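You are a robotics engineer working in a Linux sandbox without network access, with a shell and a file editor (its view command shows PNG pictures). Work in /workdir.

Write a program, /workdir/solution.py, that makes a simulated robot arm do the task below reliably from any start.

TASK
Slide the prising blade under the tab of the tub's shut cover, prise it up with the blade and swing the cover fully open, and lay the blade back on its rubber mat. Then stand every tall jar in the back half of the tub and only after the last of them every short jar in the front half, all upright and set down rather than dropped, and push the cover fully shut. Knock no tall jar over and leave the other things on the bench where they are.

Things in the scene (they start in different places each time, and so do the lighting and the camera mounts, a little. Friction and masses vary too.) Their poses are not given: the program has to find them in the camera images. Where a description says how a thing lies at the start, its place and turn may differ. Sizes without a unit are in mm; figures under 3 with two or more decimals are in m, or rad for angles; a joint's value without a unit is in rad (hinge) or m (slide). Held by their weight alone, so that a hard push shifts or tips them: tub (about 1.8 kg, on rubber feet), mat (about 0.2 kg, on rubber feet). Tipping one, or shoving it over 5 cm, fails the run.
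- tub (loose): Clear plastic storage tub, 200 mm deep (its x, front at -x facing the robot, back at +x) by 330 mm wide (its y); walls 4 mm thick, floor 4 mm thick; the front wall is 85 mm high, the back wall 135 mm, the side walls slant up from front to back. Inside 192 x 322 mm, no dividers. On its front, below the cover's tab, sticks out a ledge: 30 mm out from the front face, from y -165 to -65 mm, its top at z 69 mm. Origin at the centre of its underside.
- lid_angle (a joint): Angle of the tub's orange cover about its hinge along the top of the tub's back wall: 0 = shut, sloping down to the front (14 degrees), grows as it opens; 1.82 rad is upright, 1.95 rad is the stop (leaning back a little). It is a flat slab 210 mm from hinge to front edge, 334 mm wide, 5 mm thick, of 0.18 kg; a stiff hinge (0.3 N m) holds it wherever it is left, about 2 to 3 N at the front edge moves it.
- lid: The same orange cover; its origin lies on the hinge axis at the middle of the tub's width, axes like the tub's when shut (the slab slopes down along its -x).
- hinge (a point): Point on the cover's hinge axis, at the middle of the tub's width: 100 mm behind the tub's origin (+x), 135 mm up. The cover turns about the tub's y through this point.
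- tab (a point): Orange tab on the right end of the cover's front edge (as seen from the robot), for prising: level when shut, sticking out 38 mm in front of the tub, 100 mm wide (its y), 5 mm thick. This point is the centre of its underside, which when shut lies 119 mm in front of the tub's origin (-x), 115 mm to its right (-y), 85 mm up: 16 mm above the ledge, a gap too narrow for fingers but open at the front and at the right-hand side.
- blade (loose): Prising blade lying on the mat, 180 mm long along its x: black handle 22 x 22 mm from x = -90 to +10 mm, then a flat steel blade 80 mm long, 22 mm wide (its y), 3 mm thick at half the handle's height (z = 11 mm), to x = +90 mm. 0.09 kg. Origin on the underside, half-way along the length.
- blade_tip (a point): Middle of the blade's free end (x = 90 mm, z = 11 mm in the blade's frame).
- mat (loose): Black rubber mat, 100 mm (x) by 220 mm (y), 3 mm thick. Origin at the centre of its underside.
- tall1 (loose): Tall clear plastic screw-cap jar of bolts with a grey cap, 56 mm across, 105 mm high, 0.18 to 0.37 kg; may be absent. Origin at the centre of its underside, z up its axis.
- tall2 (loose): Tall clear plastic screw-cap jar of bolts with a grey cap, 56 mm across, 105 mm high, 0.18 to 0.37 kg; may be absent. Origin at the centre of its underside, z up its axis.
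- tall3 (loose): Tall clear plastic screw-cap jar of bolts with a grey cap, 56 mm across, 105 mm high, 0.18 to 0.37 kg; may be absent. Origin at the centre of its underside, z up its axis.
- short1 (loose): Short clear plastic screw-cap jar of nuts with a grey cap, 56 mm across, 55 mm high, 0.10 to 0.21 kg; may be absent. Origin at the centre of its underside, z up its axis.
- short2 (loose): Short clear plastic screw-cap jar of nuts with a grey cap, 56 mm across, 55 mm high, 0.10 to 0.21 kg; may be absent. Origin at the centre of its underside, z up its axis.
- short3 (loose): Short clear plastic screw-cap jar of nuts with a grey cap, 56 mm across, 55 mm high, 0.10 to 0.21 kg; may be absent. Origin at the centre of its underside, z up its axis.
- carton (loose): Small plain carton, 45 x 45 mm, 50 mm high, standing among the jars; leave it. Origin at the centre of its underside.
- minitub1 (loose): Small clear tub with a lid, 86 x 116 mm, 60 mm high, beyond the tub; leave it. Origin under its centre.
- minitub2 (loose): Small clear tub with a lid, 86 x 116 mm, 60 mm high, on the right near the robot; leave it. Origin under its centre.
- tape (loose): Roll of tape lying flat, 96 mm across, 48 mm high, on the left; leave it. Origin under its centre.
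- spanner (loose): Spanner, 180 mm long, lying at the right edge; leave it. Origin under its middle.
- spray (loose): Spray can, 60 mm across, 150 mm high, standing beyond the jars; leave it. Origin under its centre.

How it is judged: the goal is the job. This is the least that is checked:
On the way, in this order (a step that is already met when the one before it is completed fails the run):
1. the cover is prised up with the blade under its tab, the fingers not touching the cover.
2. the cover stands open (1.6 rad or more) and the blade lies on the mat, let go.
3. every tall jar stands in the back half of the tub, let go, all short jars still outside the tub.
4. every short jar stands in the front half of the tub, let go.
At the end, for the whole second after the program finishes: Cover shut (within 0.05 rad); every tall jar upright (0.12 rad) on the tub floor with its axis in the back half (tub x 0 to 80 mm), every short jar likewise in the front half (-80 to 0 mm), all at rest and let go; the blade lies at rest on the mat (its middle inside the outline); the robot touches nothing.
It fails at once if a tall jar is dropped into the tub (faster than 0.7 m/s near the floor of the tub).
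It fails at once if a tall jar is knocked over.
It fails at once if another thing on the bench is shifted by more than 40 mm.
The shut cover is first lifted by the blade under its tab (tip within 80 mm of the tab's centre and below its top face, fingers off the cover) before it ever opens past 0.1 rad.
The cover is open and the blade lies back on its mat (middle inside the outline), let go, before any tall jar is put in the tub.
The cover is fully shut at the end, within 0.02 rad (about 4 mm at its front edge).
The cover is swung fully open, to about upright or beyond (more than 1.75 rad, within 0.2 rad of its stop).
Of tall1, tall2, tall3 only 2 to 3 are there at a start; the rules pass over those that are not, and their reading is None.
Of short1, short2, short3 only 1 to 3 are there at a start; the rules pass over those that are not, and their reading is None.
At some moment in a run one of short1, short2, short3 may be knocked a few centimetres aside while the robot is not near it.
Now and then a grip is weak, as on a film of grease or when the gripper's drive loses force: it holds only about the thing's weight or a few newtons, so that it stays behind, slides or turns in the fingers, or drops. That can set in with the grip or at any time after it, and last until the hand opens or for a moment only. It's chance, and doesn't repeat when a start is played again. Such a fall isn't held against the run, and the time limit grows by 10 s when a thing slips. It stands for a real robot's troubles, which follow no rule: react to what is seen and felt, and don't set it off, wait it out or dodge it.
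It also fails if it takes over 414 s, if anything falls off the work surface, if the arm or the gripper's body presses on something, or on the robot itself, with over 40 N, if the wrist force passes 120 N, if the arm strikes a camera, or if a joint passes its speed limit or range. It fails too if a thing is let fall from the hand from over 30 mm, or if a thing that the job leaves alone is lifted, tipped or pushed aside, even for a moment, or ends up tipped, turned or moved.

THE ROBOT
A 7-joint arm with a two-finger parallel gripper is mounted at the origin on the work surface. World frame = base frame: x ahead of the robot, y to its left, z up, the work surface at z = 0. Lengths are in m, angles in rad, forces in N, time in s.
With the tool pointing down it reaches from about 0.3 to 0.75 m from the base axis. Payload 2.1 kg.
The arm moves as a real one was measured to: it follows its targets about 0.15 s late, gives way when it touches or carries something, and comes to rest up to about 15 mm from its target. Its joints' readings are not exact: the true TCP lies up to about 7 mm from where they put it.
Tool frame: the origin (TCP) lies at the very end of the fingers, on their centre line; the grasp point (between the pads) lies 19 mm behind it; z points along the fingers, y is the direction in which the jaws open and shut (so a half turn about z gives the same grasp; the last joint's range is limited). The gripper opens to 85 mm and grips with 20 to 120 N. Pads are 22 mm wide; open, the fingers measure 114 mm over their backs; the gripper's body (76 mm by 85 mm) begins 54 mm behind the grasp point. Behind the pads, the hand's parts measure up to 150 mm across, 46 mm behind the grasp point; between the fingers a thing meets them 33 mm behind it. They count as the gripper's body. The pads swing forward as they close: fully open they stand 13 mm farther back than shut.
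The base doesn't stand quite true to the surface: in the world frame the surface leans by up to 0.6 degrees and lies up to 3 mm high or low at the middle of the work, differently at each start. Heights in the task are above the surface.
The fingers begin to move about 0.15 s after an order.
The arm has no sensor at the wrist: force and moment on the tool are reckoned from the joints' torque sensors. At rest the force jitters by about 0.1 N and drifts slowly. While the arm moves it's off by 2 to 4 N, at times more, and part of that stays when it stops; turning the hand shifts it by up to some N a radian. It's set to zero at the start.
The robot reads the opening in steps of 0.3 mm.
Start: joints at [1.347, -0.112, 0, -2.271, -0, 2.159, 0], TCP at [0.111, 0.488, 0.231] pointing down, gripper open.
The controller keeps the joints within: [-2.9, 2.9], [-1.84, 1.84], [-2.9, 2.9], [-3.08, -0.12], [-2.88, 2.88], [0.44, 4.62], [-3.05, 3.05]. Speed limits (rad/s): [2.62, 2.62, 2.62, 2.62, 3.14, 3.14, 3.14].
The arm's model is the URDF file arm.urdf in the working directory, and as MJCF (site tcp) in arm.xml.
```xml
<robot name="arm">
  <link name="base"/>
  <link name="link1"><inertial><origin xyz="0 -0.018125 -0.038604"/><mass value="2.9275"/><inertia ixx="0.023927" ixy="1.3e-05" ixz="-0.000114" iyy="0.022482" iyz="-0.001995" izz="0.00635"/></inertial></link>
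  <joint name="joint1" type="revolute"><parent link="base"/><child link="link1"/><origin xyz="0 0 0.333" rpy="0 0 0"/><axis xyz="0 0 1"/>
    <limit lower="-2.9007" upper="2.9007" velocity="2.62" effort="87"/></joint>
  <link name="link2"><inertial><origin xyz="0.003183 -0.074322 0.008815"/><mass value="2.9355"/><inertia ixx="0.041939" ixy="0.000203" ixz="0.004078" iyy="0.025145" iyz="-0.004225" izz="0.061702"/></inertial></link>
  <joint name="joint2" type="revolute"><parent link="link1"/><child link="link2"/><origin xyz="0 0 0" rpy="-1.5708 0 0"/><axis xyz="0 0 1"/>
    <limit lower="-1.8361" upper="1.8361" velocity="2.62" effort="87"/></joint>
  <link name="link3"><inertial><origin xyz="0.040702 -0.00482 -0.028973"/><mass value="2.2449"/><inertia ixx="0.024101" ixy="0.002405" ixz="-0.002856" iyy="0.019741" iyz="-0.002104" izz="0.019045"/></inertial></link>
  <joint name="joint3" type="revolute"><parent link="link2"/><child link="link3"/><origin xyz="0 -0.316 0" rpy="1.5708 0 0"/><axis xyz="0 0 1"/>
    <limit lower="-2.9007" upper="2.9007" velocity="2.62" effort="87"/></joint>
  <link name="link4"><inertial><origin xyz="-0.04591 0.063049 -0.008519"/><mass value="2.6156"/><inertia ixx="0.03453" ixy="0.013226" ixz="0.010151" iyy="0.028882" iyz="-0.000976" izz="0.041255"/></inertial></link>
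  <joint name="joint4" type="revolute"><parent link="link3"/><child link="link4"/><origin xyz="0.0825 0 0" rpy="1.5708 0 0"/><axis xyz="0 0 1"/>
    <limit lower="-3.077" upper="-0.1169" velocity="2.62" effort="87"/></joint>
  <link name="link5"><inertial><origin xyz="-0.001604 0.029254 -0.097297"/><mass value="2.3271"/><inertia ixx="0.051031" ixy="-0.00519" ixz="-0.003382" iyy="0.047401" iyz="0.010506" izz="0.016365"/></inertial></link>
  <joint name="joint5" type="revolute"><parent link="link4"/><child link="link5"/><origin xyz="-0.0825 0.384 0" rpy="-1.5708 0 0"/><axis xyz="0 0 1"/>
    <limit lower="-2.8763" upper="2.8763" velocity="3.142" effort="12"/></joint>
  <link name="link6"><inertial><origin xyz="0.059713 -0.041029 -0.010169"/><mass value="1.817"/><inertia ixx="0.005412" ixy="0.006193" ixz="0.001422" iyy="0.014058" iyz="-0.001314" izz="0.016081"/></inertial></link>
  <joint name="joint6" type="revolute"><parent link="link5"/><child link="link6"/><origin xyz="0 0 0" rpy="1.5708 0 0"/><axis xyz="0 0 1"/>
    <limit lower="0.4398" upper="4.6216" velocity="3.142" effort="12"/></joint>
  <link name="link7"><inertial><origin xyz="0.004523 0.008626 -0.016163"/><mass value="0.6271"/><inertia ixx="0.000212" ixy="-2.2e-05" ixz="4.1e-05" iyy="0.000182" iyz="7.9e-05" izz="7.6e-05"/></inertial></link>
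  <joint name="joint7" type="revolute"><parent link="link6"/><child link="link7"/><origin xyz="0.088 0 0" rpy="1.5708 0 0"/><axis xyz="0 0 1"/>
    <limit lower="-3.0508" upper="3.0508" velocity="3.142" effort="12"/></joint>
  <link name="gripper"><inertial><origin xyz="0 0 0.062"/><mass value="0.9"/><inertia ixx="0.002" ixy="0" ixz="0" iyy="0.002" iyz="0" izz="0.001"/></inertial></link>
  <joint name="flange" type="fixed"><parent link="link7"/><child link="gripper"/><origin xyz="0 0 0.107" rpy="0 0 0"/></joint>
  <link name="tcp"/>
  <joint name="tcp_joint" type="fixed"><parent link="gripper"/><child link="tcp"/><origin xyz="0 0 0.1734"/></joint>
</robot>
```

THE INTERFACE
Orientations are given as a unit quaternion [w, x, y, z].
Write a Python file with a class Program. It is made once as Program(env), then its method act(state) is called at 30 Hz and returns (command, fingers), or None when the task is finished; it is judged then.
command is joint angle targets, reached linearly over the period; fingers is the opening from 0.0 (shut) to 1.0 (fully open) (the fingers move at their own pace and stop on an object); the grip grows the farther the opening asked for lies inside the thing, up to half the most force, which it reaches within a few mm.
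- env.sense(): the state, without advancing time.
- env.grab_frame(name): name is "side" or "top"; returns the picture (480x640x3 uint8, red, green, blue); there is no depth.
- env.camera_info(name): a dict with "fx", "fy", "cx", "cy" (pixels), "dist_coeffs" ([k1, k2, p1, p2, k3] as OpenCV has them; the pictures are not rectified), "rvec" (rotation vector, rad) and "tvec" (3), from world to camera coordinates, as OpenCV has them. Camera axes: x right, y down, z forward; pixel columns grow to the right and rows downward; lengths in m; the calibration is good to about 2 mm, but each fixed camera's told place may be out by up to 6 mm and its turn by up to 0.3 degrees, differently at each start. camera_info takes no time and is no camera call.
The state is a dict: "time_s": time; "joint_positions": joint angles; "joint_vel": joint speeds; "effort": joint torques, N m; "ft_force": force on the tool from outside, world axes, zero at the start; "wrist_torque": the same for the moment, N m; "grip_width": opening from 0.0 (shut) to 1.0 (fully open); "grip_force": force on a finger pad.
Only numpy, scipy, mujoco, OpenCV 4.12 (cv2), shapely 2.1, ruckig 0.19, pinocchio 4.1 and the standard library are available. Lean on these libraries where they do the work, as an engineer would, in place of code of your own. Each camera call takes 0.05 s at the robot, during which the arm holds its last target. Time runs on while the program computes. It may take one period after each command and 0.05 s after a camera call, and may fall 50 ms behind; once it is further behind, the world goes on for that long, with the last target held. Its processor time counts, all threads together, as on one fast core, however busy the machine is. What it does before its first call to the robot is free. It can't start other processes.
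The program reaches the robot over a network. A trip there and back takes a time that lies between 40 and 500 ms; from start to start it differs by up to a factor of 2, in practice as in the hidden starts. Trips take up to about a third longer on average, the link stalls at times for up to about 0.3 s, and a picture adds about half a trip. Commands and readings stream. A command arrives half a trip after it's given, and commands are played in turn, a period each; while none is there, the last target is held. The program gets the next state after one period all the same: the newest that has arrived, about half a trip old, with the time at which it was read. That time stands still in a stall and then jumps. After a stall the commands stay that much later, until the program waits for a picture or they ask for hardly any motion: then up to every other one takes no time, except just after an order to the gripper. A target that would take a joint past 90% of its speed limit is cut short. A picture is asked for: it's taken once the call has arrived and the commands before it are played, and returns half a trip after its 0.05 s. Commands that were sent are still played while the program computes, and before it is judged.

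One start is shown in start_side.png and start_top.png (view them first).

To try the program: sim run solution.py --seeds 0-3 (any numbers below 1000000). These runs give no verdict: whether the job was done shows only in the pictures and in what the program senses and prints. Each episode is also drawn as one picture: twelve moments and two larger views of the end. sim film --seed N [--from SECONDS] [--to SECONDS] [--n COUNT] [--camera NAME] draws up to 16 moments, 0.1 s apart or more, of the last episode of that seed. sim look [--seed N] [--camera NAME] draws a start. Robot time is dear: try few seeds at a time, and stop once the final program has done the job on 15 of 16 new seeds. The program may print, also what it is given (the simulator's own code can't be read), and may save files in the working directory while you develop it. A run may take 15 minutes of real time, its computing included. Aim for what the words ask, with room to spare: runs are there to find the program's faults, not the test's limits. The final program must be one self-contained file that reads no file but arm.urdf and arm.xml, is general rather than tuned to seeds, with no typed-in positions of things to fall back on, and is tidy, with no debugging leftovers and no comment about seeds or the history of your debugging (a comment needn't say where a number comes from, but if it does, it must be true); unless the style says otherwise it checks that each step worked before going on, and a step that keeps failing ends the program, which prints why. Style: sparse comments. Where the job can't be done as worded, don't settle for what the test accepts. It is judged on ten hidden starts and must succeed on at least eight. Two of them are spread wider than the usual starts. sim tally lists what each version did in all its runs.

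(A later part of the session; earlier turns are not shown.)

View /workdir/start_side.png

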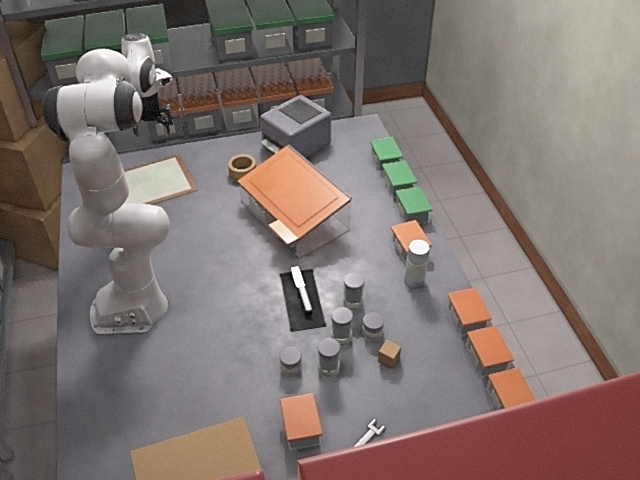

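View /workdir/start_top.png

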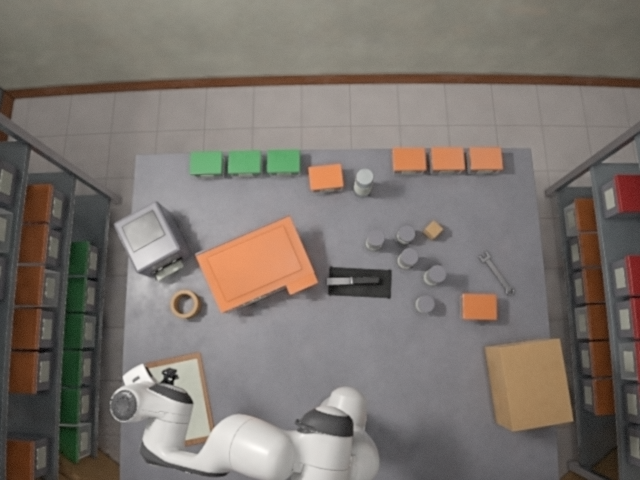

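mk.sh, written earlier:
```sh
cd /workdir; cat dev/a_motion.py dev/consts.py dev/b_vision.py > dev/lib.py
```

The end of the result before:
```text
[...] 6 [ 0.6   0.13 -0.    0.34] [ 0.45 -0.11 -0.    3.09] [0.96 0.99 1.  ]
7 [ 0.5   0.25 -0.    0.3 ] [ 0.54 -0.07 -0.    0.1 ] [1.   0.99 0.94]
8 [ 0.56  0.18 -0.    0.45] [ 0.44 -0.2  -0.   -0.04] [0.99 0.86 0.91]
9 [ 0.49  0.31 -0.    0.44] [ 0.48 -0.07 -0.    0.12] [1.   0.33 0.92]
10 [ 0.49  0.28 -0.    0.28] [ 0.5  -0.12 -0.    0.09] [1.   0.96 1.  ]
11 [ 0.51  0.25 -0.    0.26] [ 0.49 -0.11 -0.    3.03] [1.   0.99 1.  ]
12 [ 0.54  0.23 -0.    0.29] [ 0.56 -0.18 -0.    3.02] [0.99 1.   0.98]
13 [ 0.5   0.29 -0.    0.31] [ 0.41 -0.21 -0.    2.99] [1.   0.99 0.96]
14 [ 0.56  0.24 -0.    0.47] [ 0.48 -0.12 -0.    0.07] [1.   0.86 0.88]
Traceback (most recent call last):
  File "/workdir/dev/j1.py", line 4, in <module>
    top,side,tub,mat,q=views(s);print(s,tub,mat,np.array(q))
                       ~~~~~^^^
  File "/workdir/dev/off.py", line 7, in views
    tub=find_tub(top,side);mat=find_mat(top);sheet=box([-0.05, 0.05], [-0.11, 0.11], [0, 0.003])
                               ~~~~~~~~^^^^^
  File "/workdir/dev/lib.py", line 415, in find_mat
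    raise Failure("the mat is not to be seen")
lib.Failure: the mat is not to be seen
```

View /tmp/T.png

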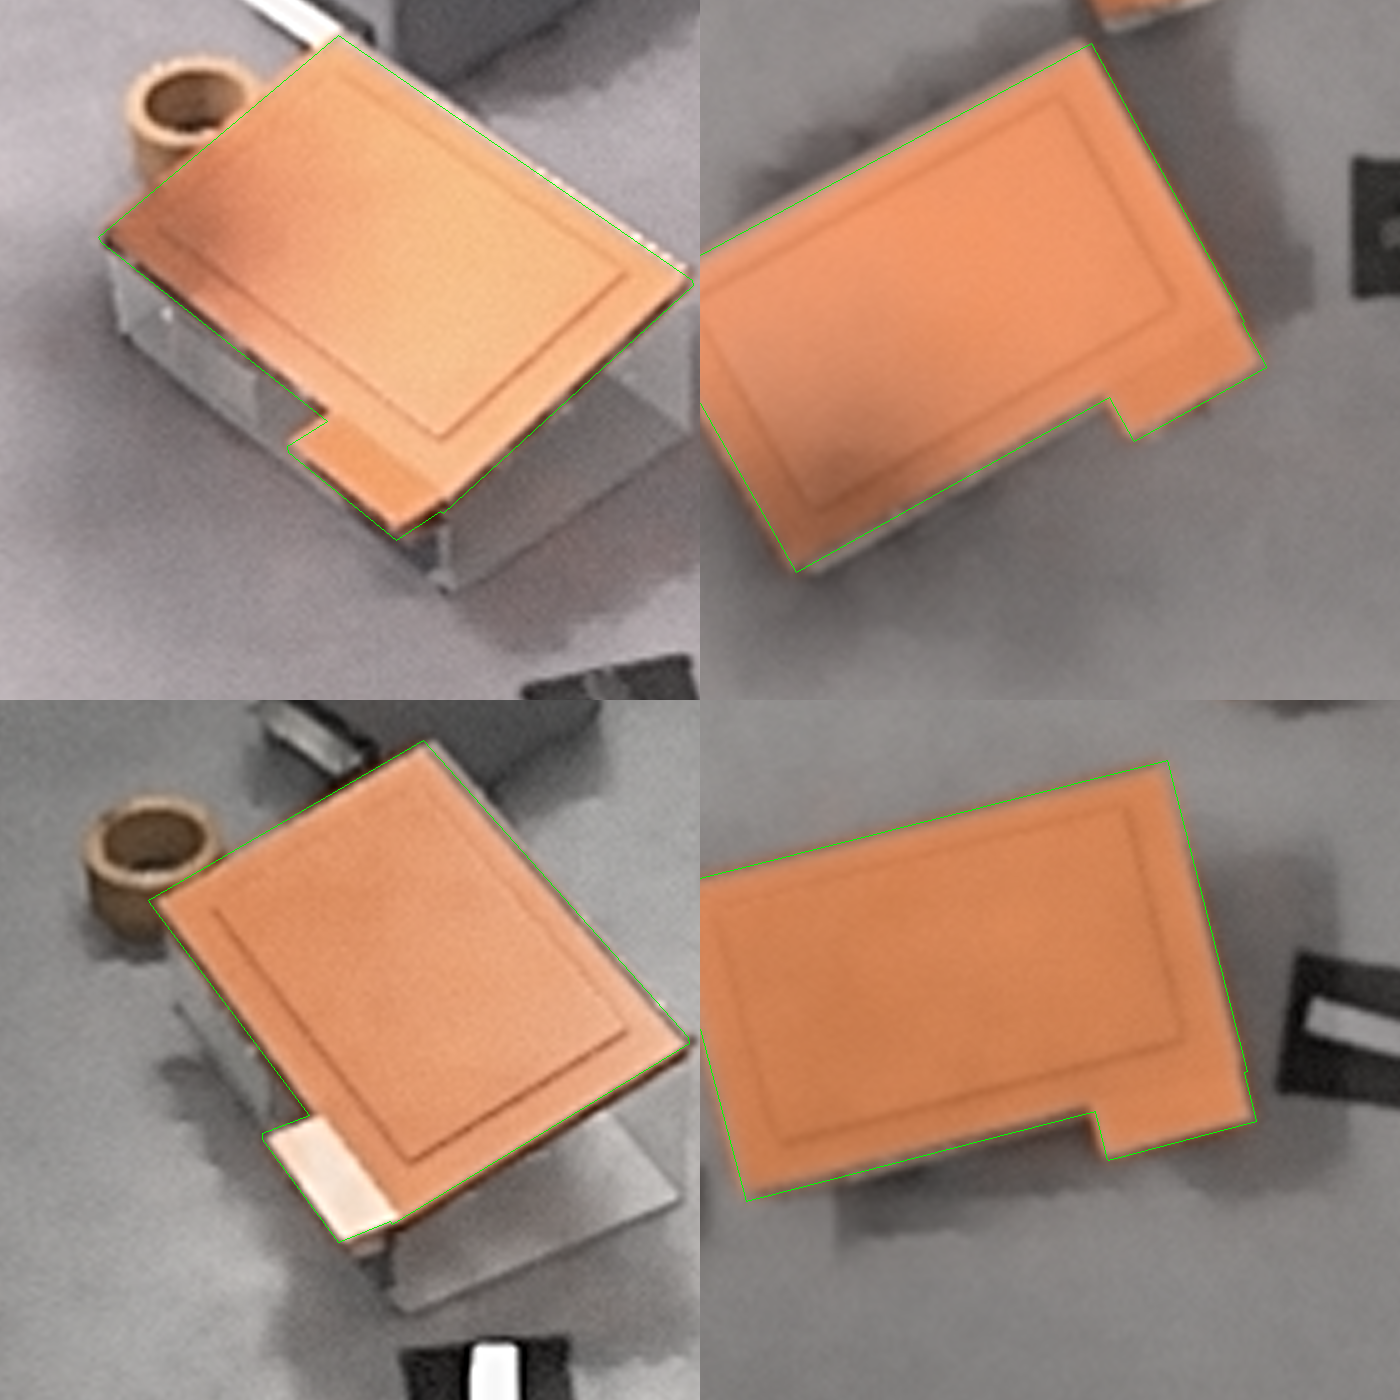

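```bash
cd /workdir; python - <<'E'
s=open('dev/b_vision.py').read()
a=s.index('def find_mat');b=s.index('def finger_rim')
s=s[:a]+'''def find_mat(top):
    shape = shapely.box(-0.05, -0.11, 0.05, 0.11)
    dark = -top.grey / np.median(top.plan(top.grey, 0, 0.02))
    bands = [(shape - shape.buffer(-0.014), 1), (shape.buffer(0.014) - shape, -1)]
    score, x, y, yaw = best_match(top.plan(dark, 0, 0.004).clip(-0.9, -0.4) + 0.65, 0.004, np.arange(0, np.pi, 0.06), bands)
    if score < 0.18:
        raise Failure("the mat is not to be seen")
    sheet = box([-0.05, 0.05], [-0.11, 0.11], [0, 0.003])
    return fit_outline([(top.camera, dark)], lambda v: [placed(sheet, v)], [x, y, 0, yaw], [0.02, 0.02, 1e-4, 0.1], 0.1)[0]


'''+s[b:]
open('dev/b_vision.py','w').write(s)
E
sh dev/mk.sh; sed -i 's/if s<4:print/if 0:print/' dev/j1.py; python dev/j1.py | tail -8
```

View /tmp/T.png

```text
14 [ 0.56  0.24 -0.    0.47] [ 0.48 -0.12 -0.    0.07] [1.   0.86 0.88]
15 [ 0.56  0.19 -0.    0.26] [ 0.45 -0.17 -0.    3.09] [0.99 0.98 0.78]
16 [ 0.48  0.29 -0.    0.34] [ 0.52 -0.03 -0.    0.11] [1.   0.99 1.  ]
17 [ 0.5   0.29 -0.    0.34] [ 0.49 -0.06 -0.    0.03] [0.99 0.72 1.  ]
18 [ 0.54  0.27 -0.    0.27] [ 0.52 -0.09 -0.    0.02] [0.93 0.99 0.83]
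19 [ 0.53  0.15 -0.    0.27] [ 0.54 -0.17 -0.    0.01] [1.   1.   0.94]
26
35
```

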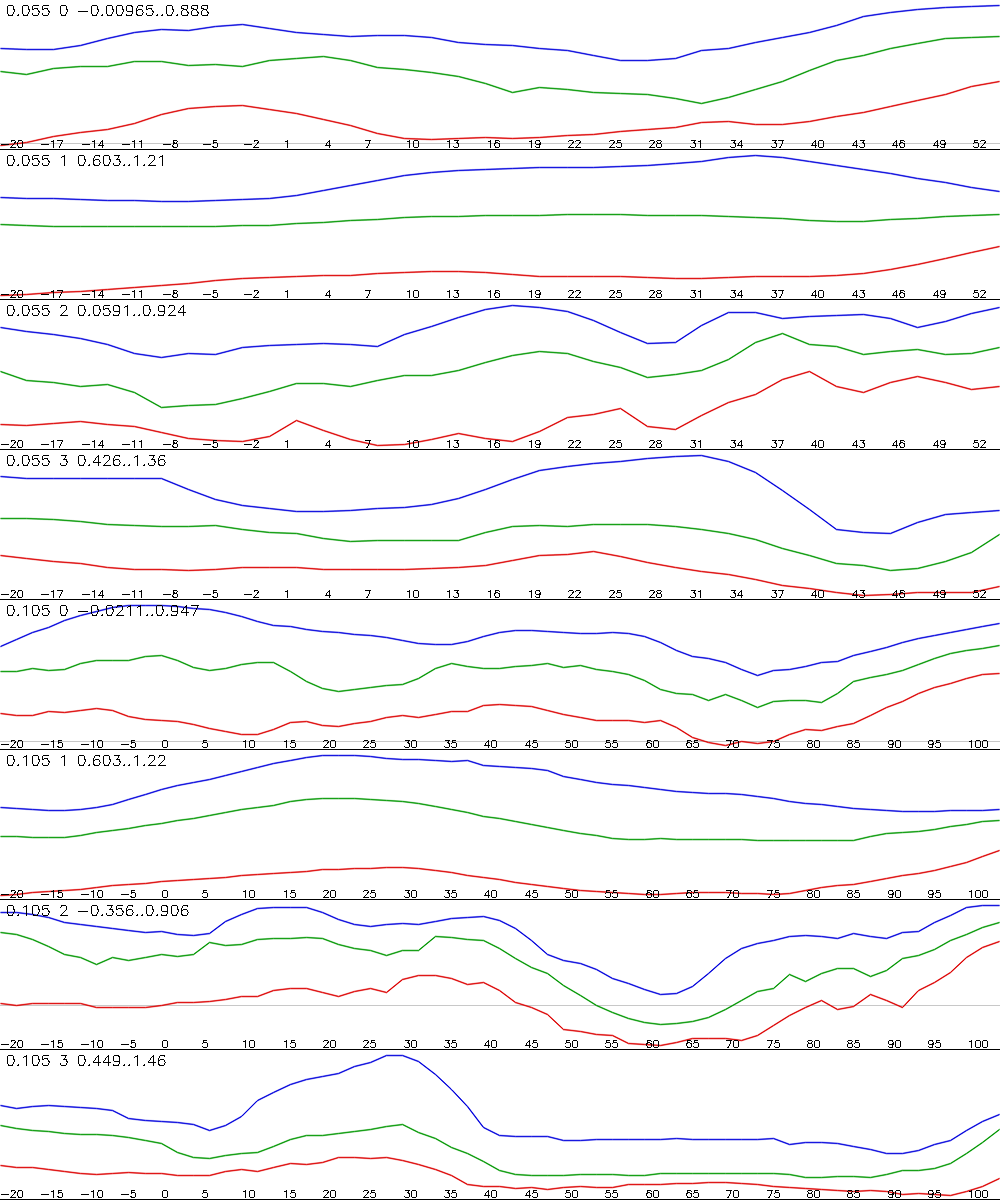

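```bash
cd /workdir; sim run dev/grab.py --seeds 20-47 > /tmp/o; awk '/^seed/{s=$2; sub(":","",s)} /pkl/{print "mv data/"$1" data/s"s".pkl"}' /tmp/o | sh
cat > dev/j2.py <<'E'
from off import *
from multiprocessing import Pool
def feats(top,side,c,h):
    C=top.camera.slide(c,h)+np.c_[grid(.002,.0005),np.zeros(81)];a=top.alignment(arc(C,.028)).mean(-1);p=C[a.argmax()]
    O=p+np.c_[grid(.005,.001),np.zeros(121)];b=side.alignment(arc(O,.028)).mean(-1);ps=O[b.argmax()]
    az=azimuth(top.camera.centre-p)
    fo=lambda zs:top.alignment(arc(np.c_[np.tile(p[:2],(len(zs),1)),zs],.028,az-1.1,az+1.1,13)).mean()
    S=lambda im,r,v=top,p=p:sample(im,v.camera.project(arc(p,r)))
    lap=cv2.GaussianBlur(np.log(top.grey+10),(0,0),.6)
    sharp=np.abs(S(lap,.034)-2*S(lap,.031)+S(lap,.028))+np.abs(S(lap,.028)-2*S(lap,.025)+S(lap,.022))
    inner=np.mean([S(top.edges[2],r).mean() for r in(.004,.01,.015)])
    sin=np.mean([S(side.edges[2],r,side,ps).mean() for r in(.004,.01,.015)])
    br=np.log(S(top.grey,.01).mean()/np.median(S(top.grey,.075)))
    hid=(S(side.colour,.015,side,ps)>.25).mean()
    return p,[a.max(),b.max(),fo([-.006,0,.006,.012]),np.median(sharp)*30,inner*100,sin*100,br,hid]
def one(s):
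    top,side,tub,mat,q=views(s);R=[]
    for c in cap_candidates(top,0):
        if not(.22<c[0]<.9 and -.62<c[1]<.15):continue
        R.append([feats(top,side,c,h) for h in(.055,.105,.15)])
    return R,top.rgb,top.camera,side.rgb,side.camera,tub,mat
if __name__=='__main__':
    pickle.dump(Pool(4).map(one,range(48)),open('data/feat.pkl','wb'))
E
python dev/j2.py; cat > dev/j3.py <<'E'
from off import *
D=pickle.load(open('data/feat.pkl','rb'));T=[]
def sc(f,k):
    a,b,fo,sh,inn,sin,br,hid=f
    return a+.5*fo+min(sh,.6)*.5-max(inn-.6,0)*.5+(.2 if hid>.3 else b-.35-.2*max(sin-1.5,0))
LAB=[]
for s,(R,im,cam,sim,scam,tub,mat) in enumerate(D):
    c=sorted([(max(sc(f,k) for k,(p,f) in enumerate(r)),i) for i,r in enumerate(R)])[::-1];out=[]
    w=cv2.resize(((im[160:345,300:500]-np.median(im[200:300,330:470]))*2+128).clip(0,255).astype(np.uint8),None,fx=2.2,fy=2.2,interpolation=cv2.INTER_CUBIC)
    for v,i in c:
        k=int(np.argmax([sc(f,k) for k,(p,f) in enumerate(R[i])]));p=R[i][k][0]
        if v<.62 or any(np.linalg.norm((p-q)[:2])<.062 for q,_,_ in out):continue
        out.append((p,k,v));u=(cam.project(p)-[300,160])*2.2;cv2.putText(w,'stX'[k]+'%d'%(v*100),(int(u[0]+16),int(u[1])+5),0,.5,[(255,255,0),(0,255,0),(255,0,0)][k],1)
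    cv2.putText(w,str(s),(5,20),0,.7,(0,0,255),2);T.append(w);LAB.append(out)
print(np.array([d[5] for d in D]).min(0),np.array([d[5] for d in D]).max(0))
pickle.dump(LAB,open('data/lab.pkl','wb'))
for n in range(3):cv2.imwrite(f'/tmp/T{n}.png',np.vstack([np.hstack(T[n*16+i:n*16+i+4]) for i in range(0,16,4)])[...,::-1])
E
python dev/j3.py
```

View /tmp/T0.png

View /tmp/T1.png

View /tmp/T2.png

```text
[ 0.46  0.09 -0.    0.25] [0.62 0.34 0.   0.49]
```

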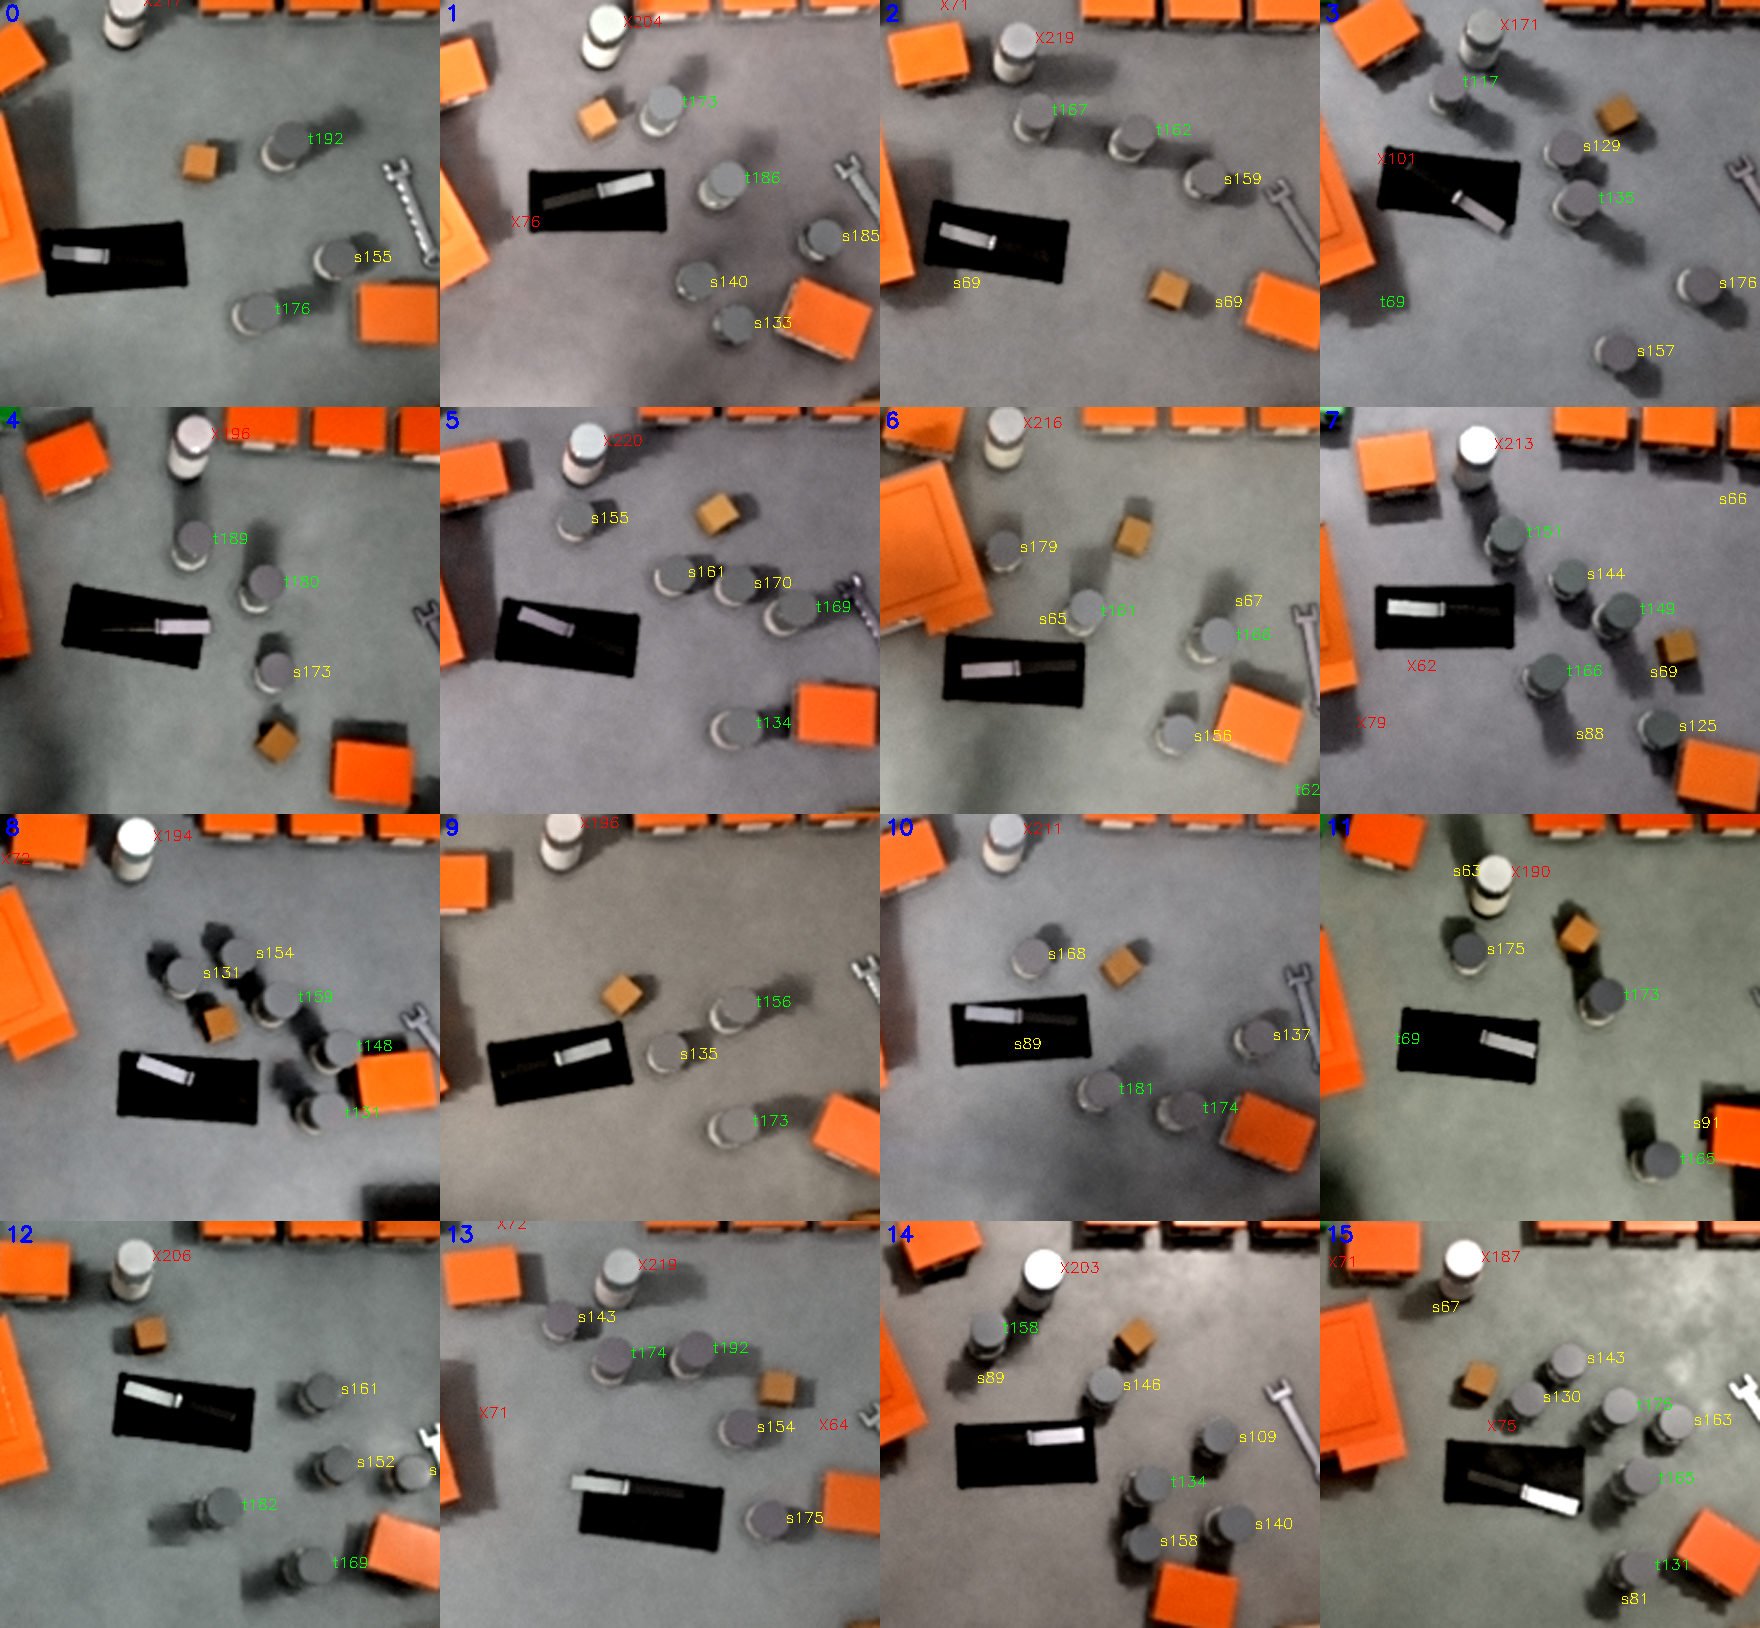

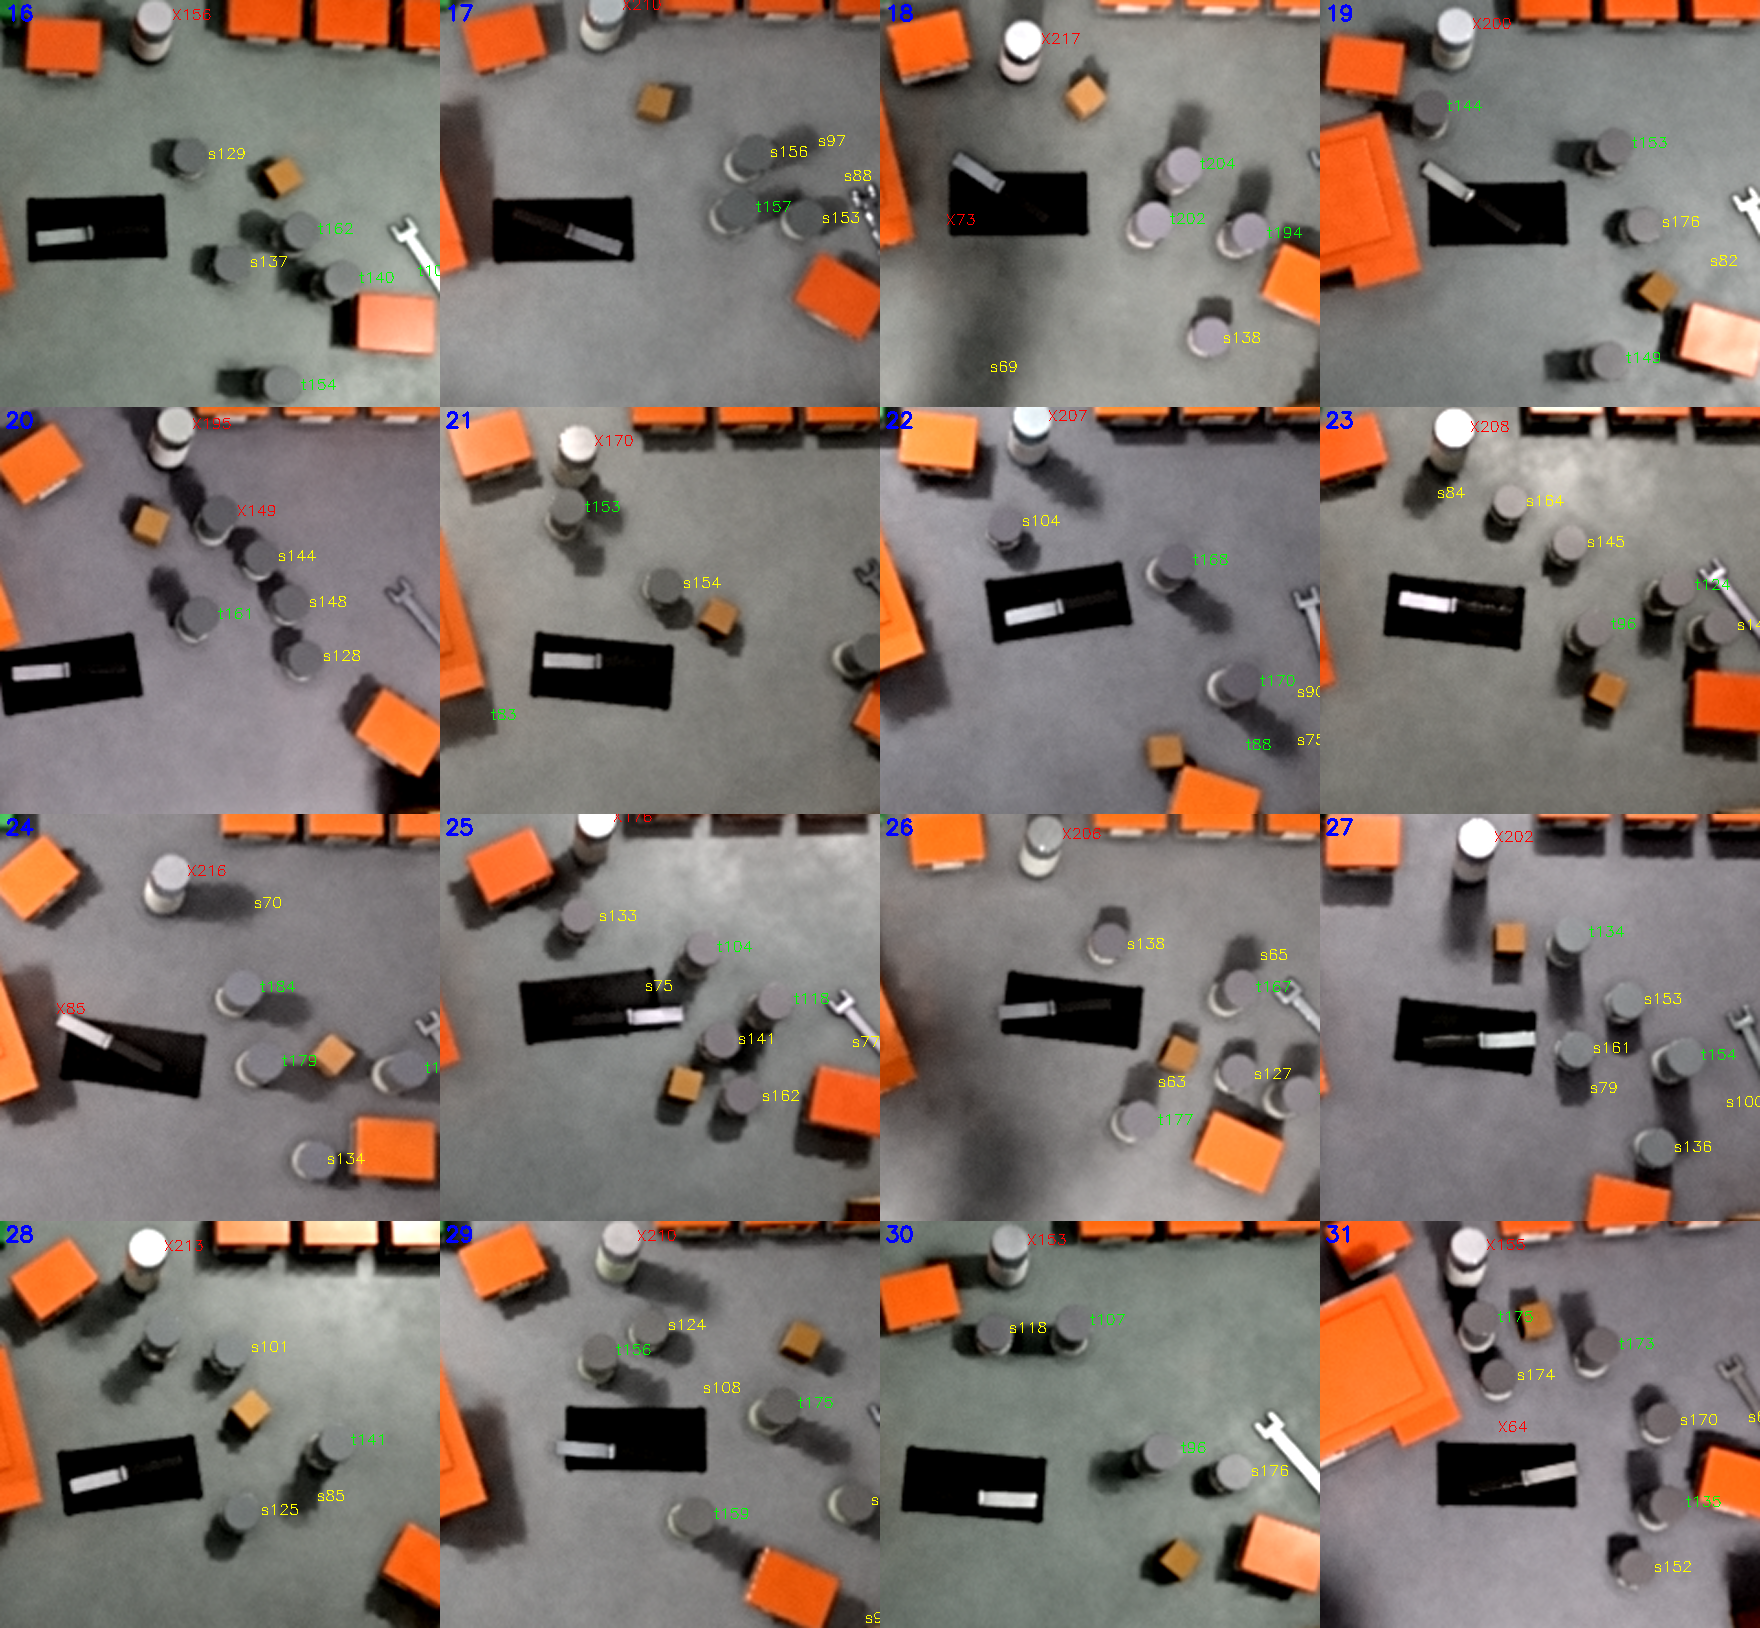

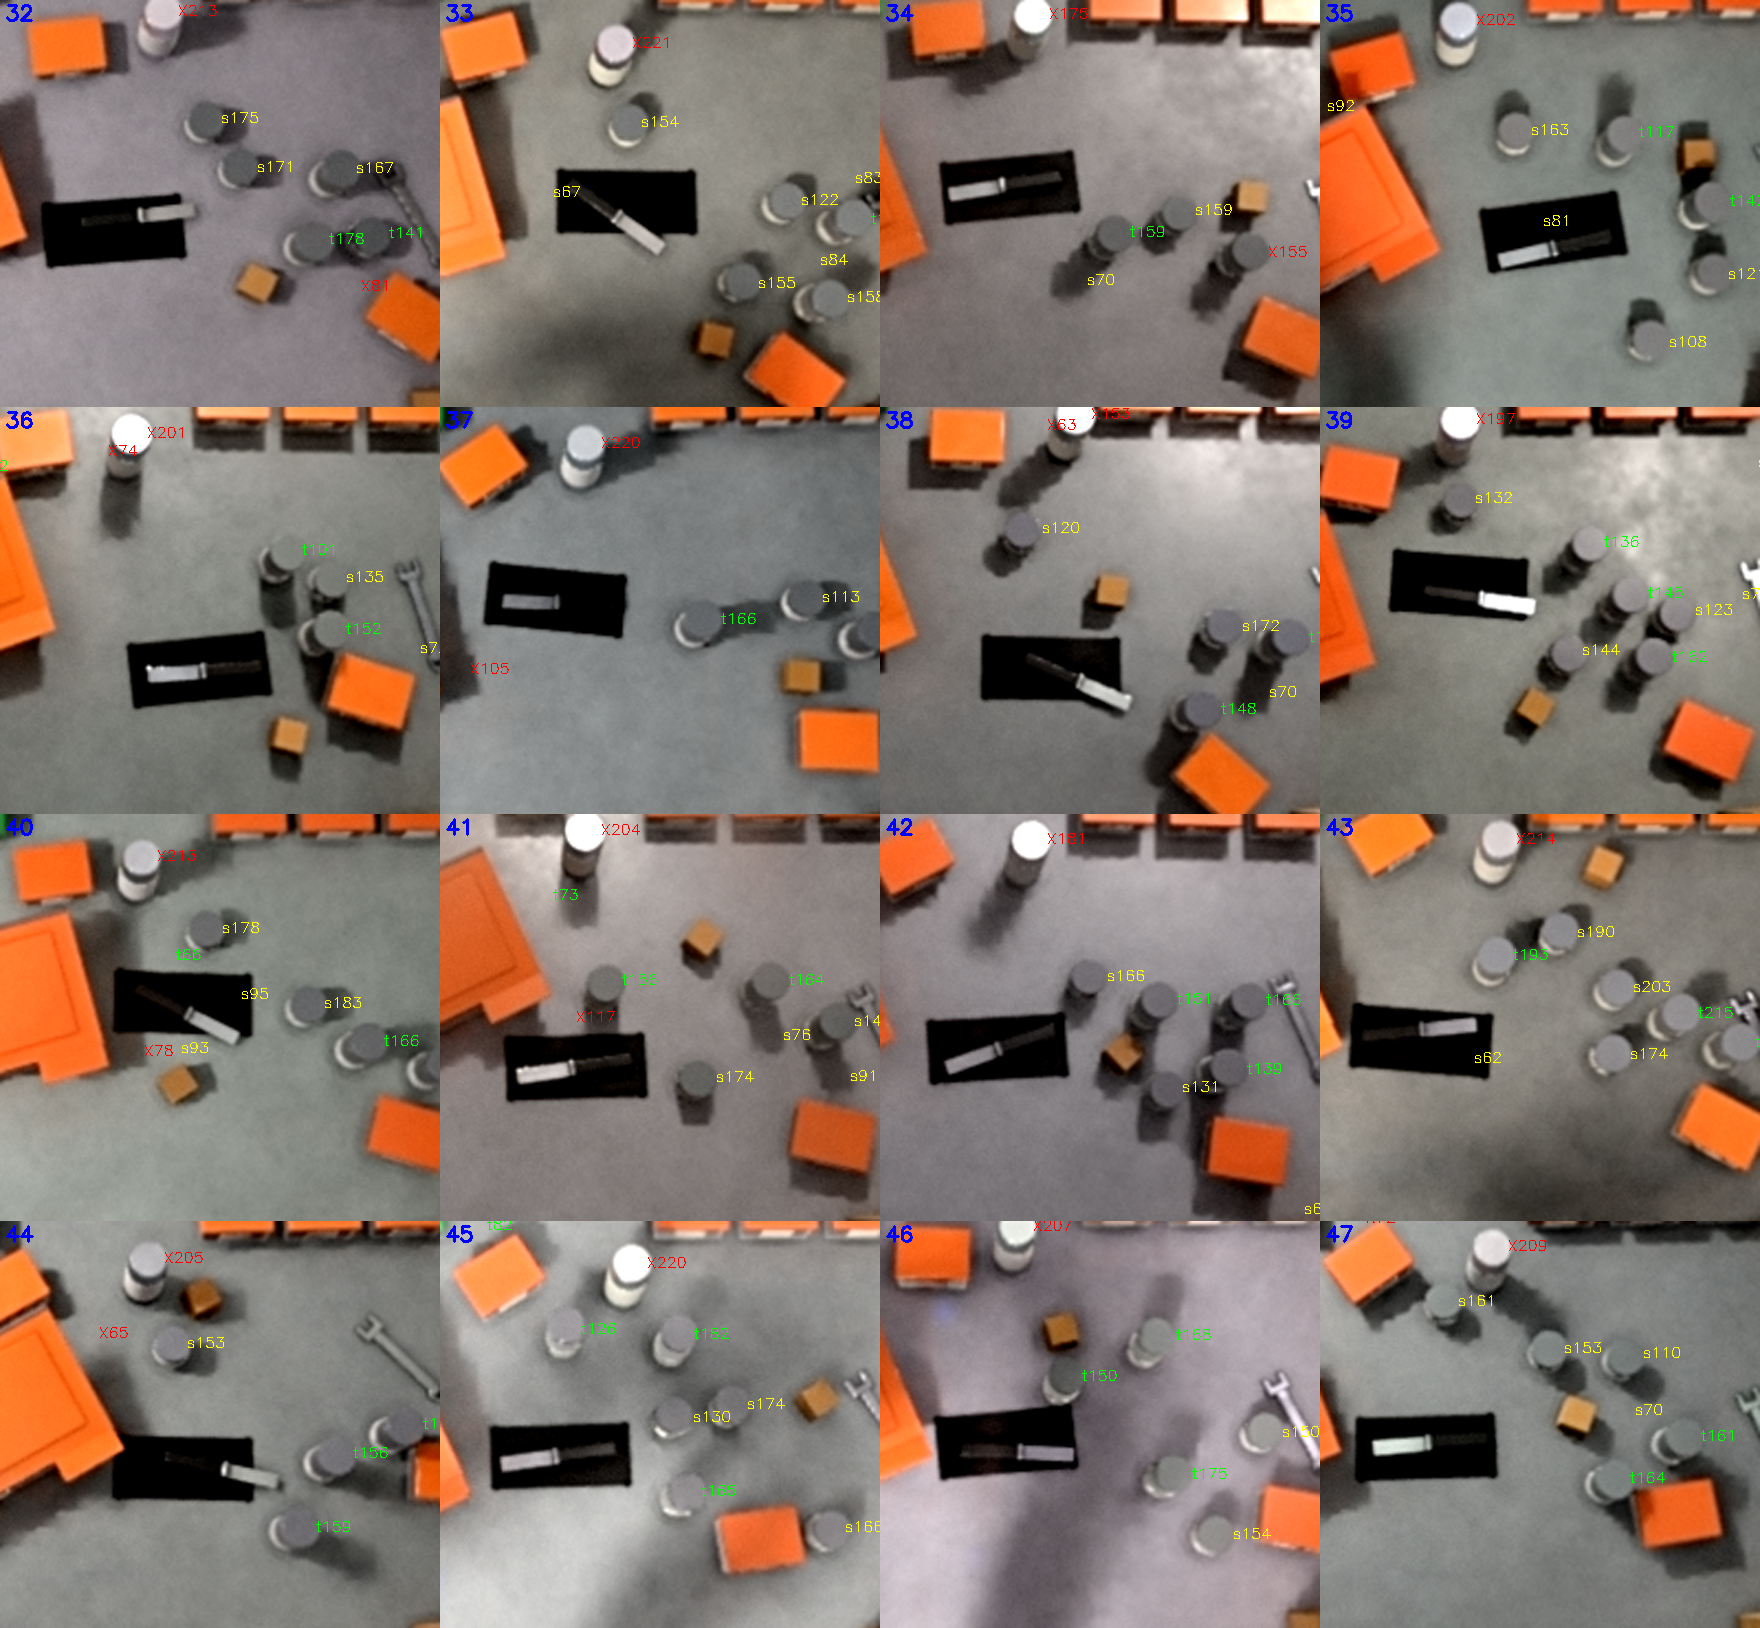

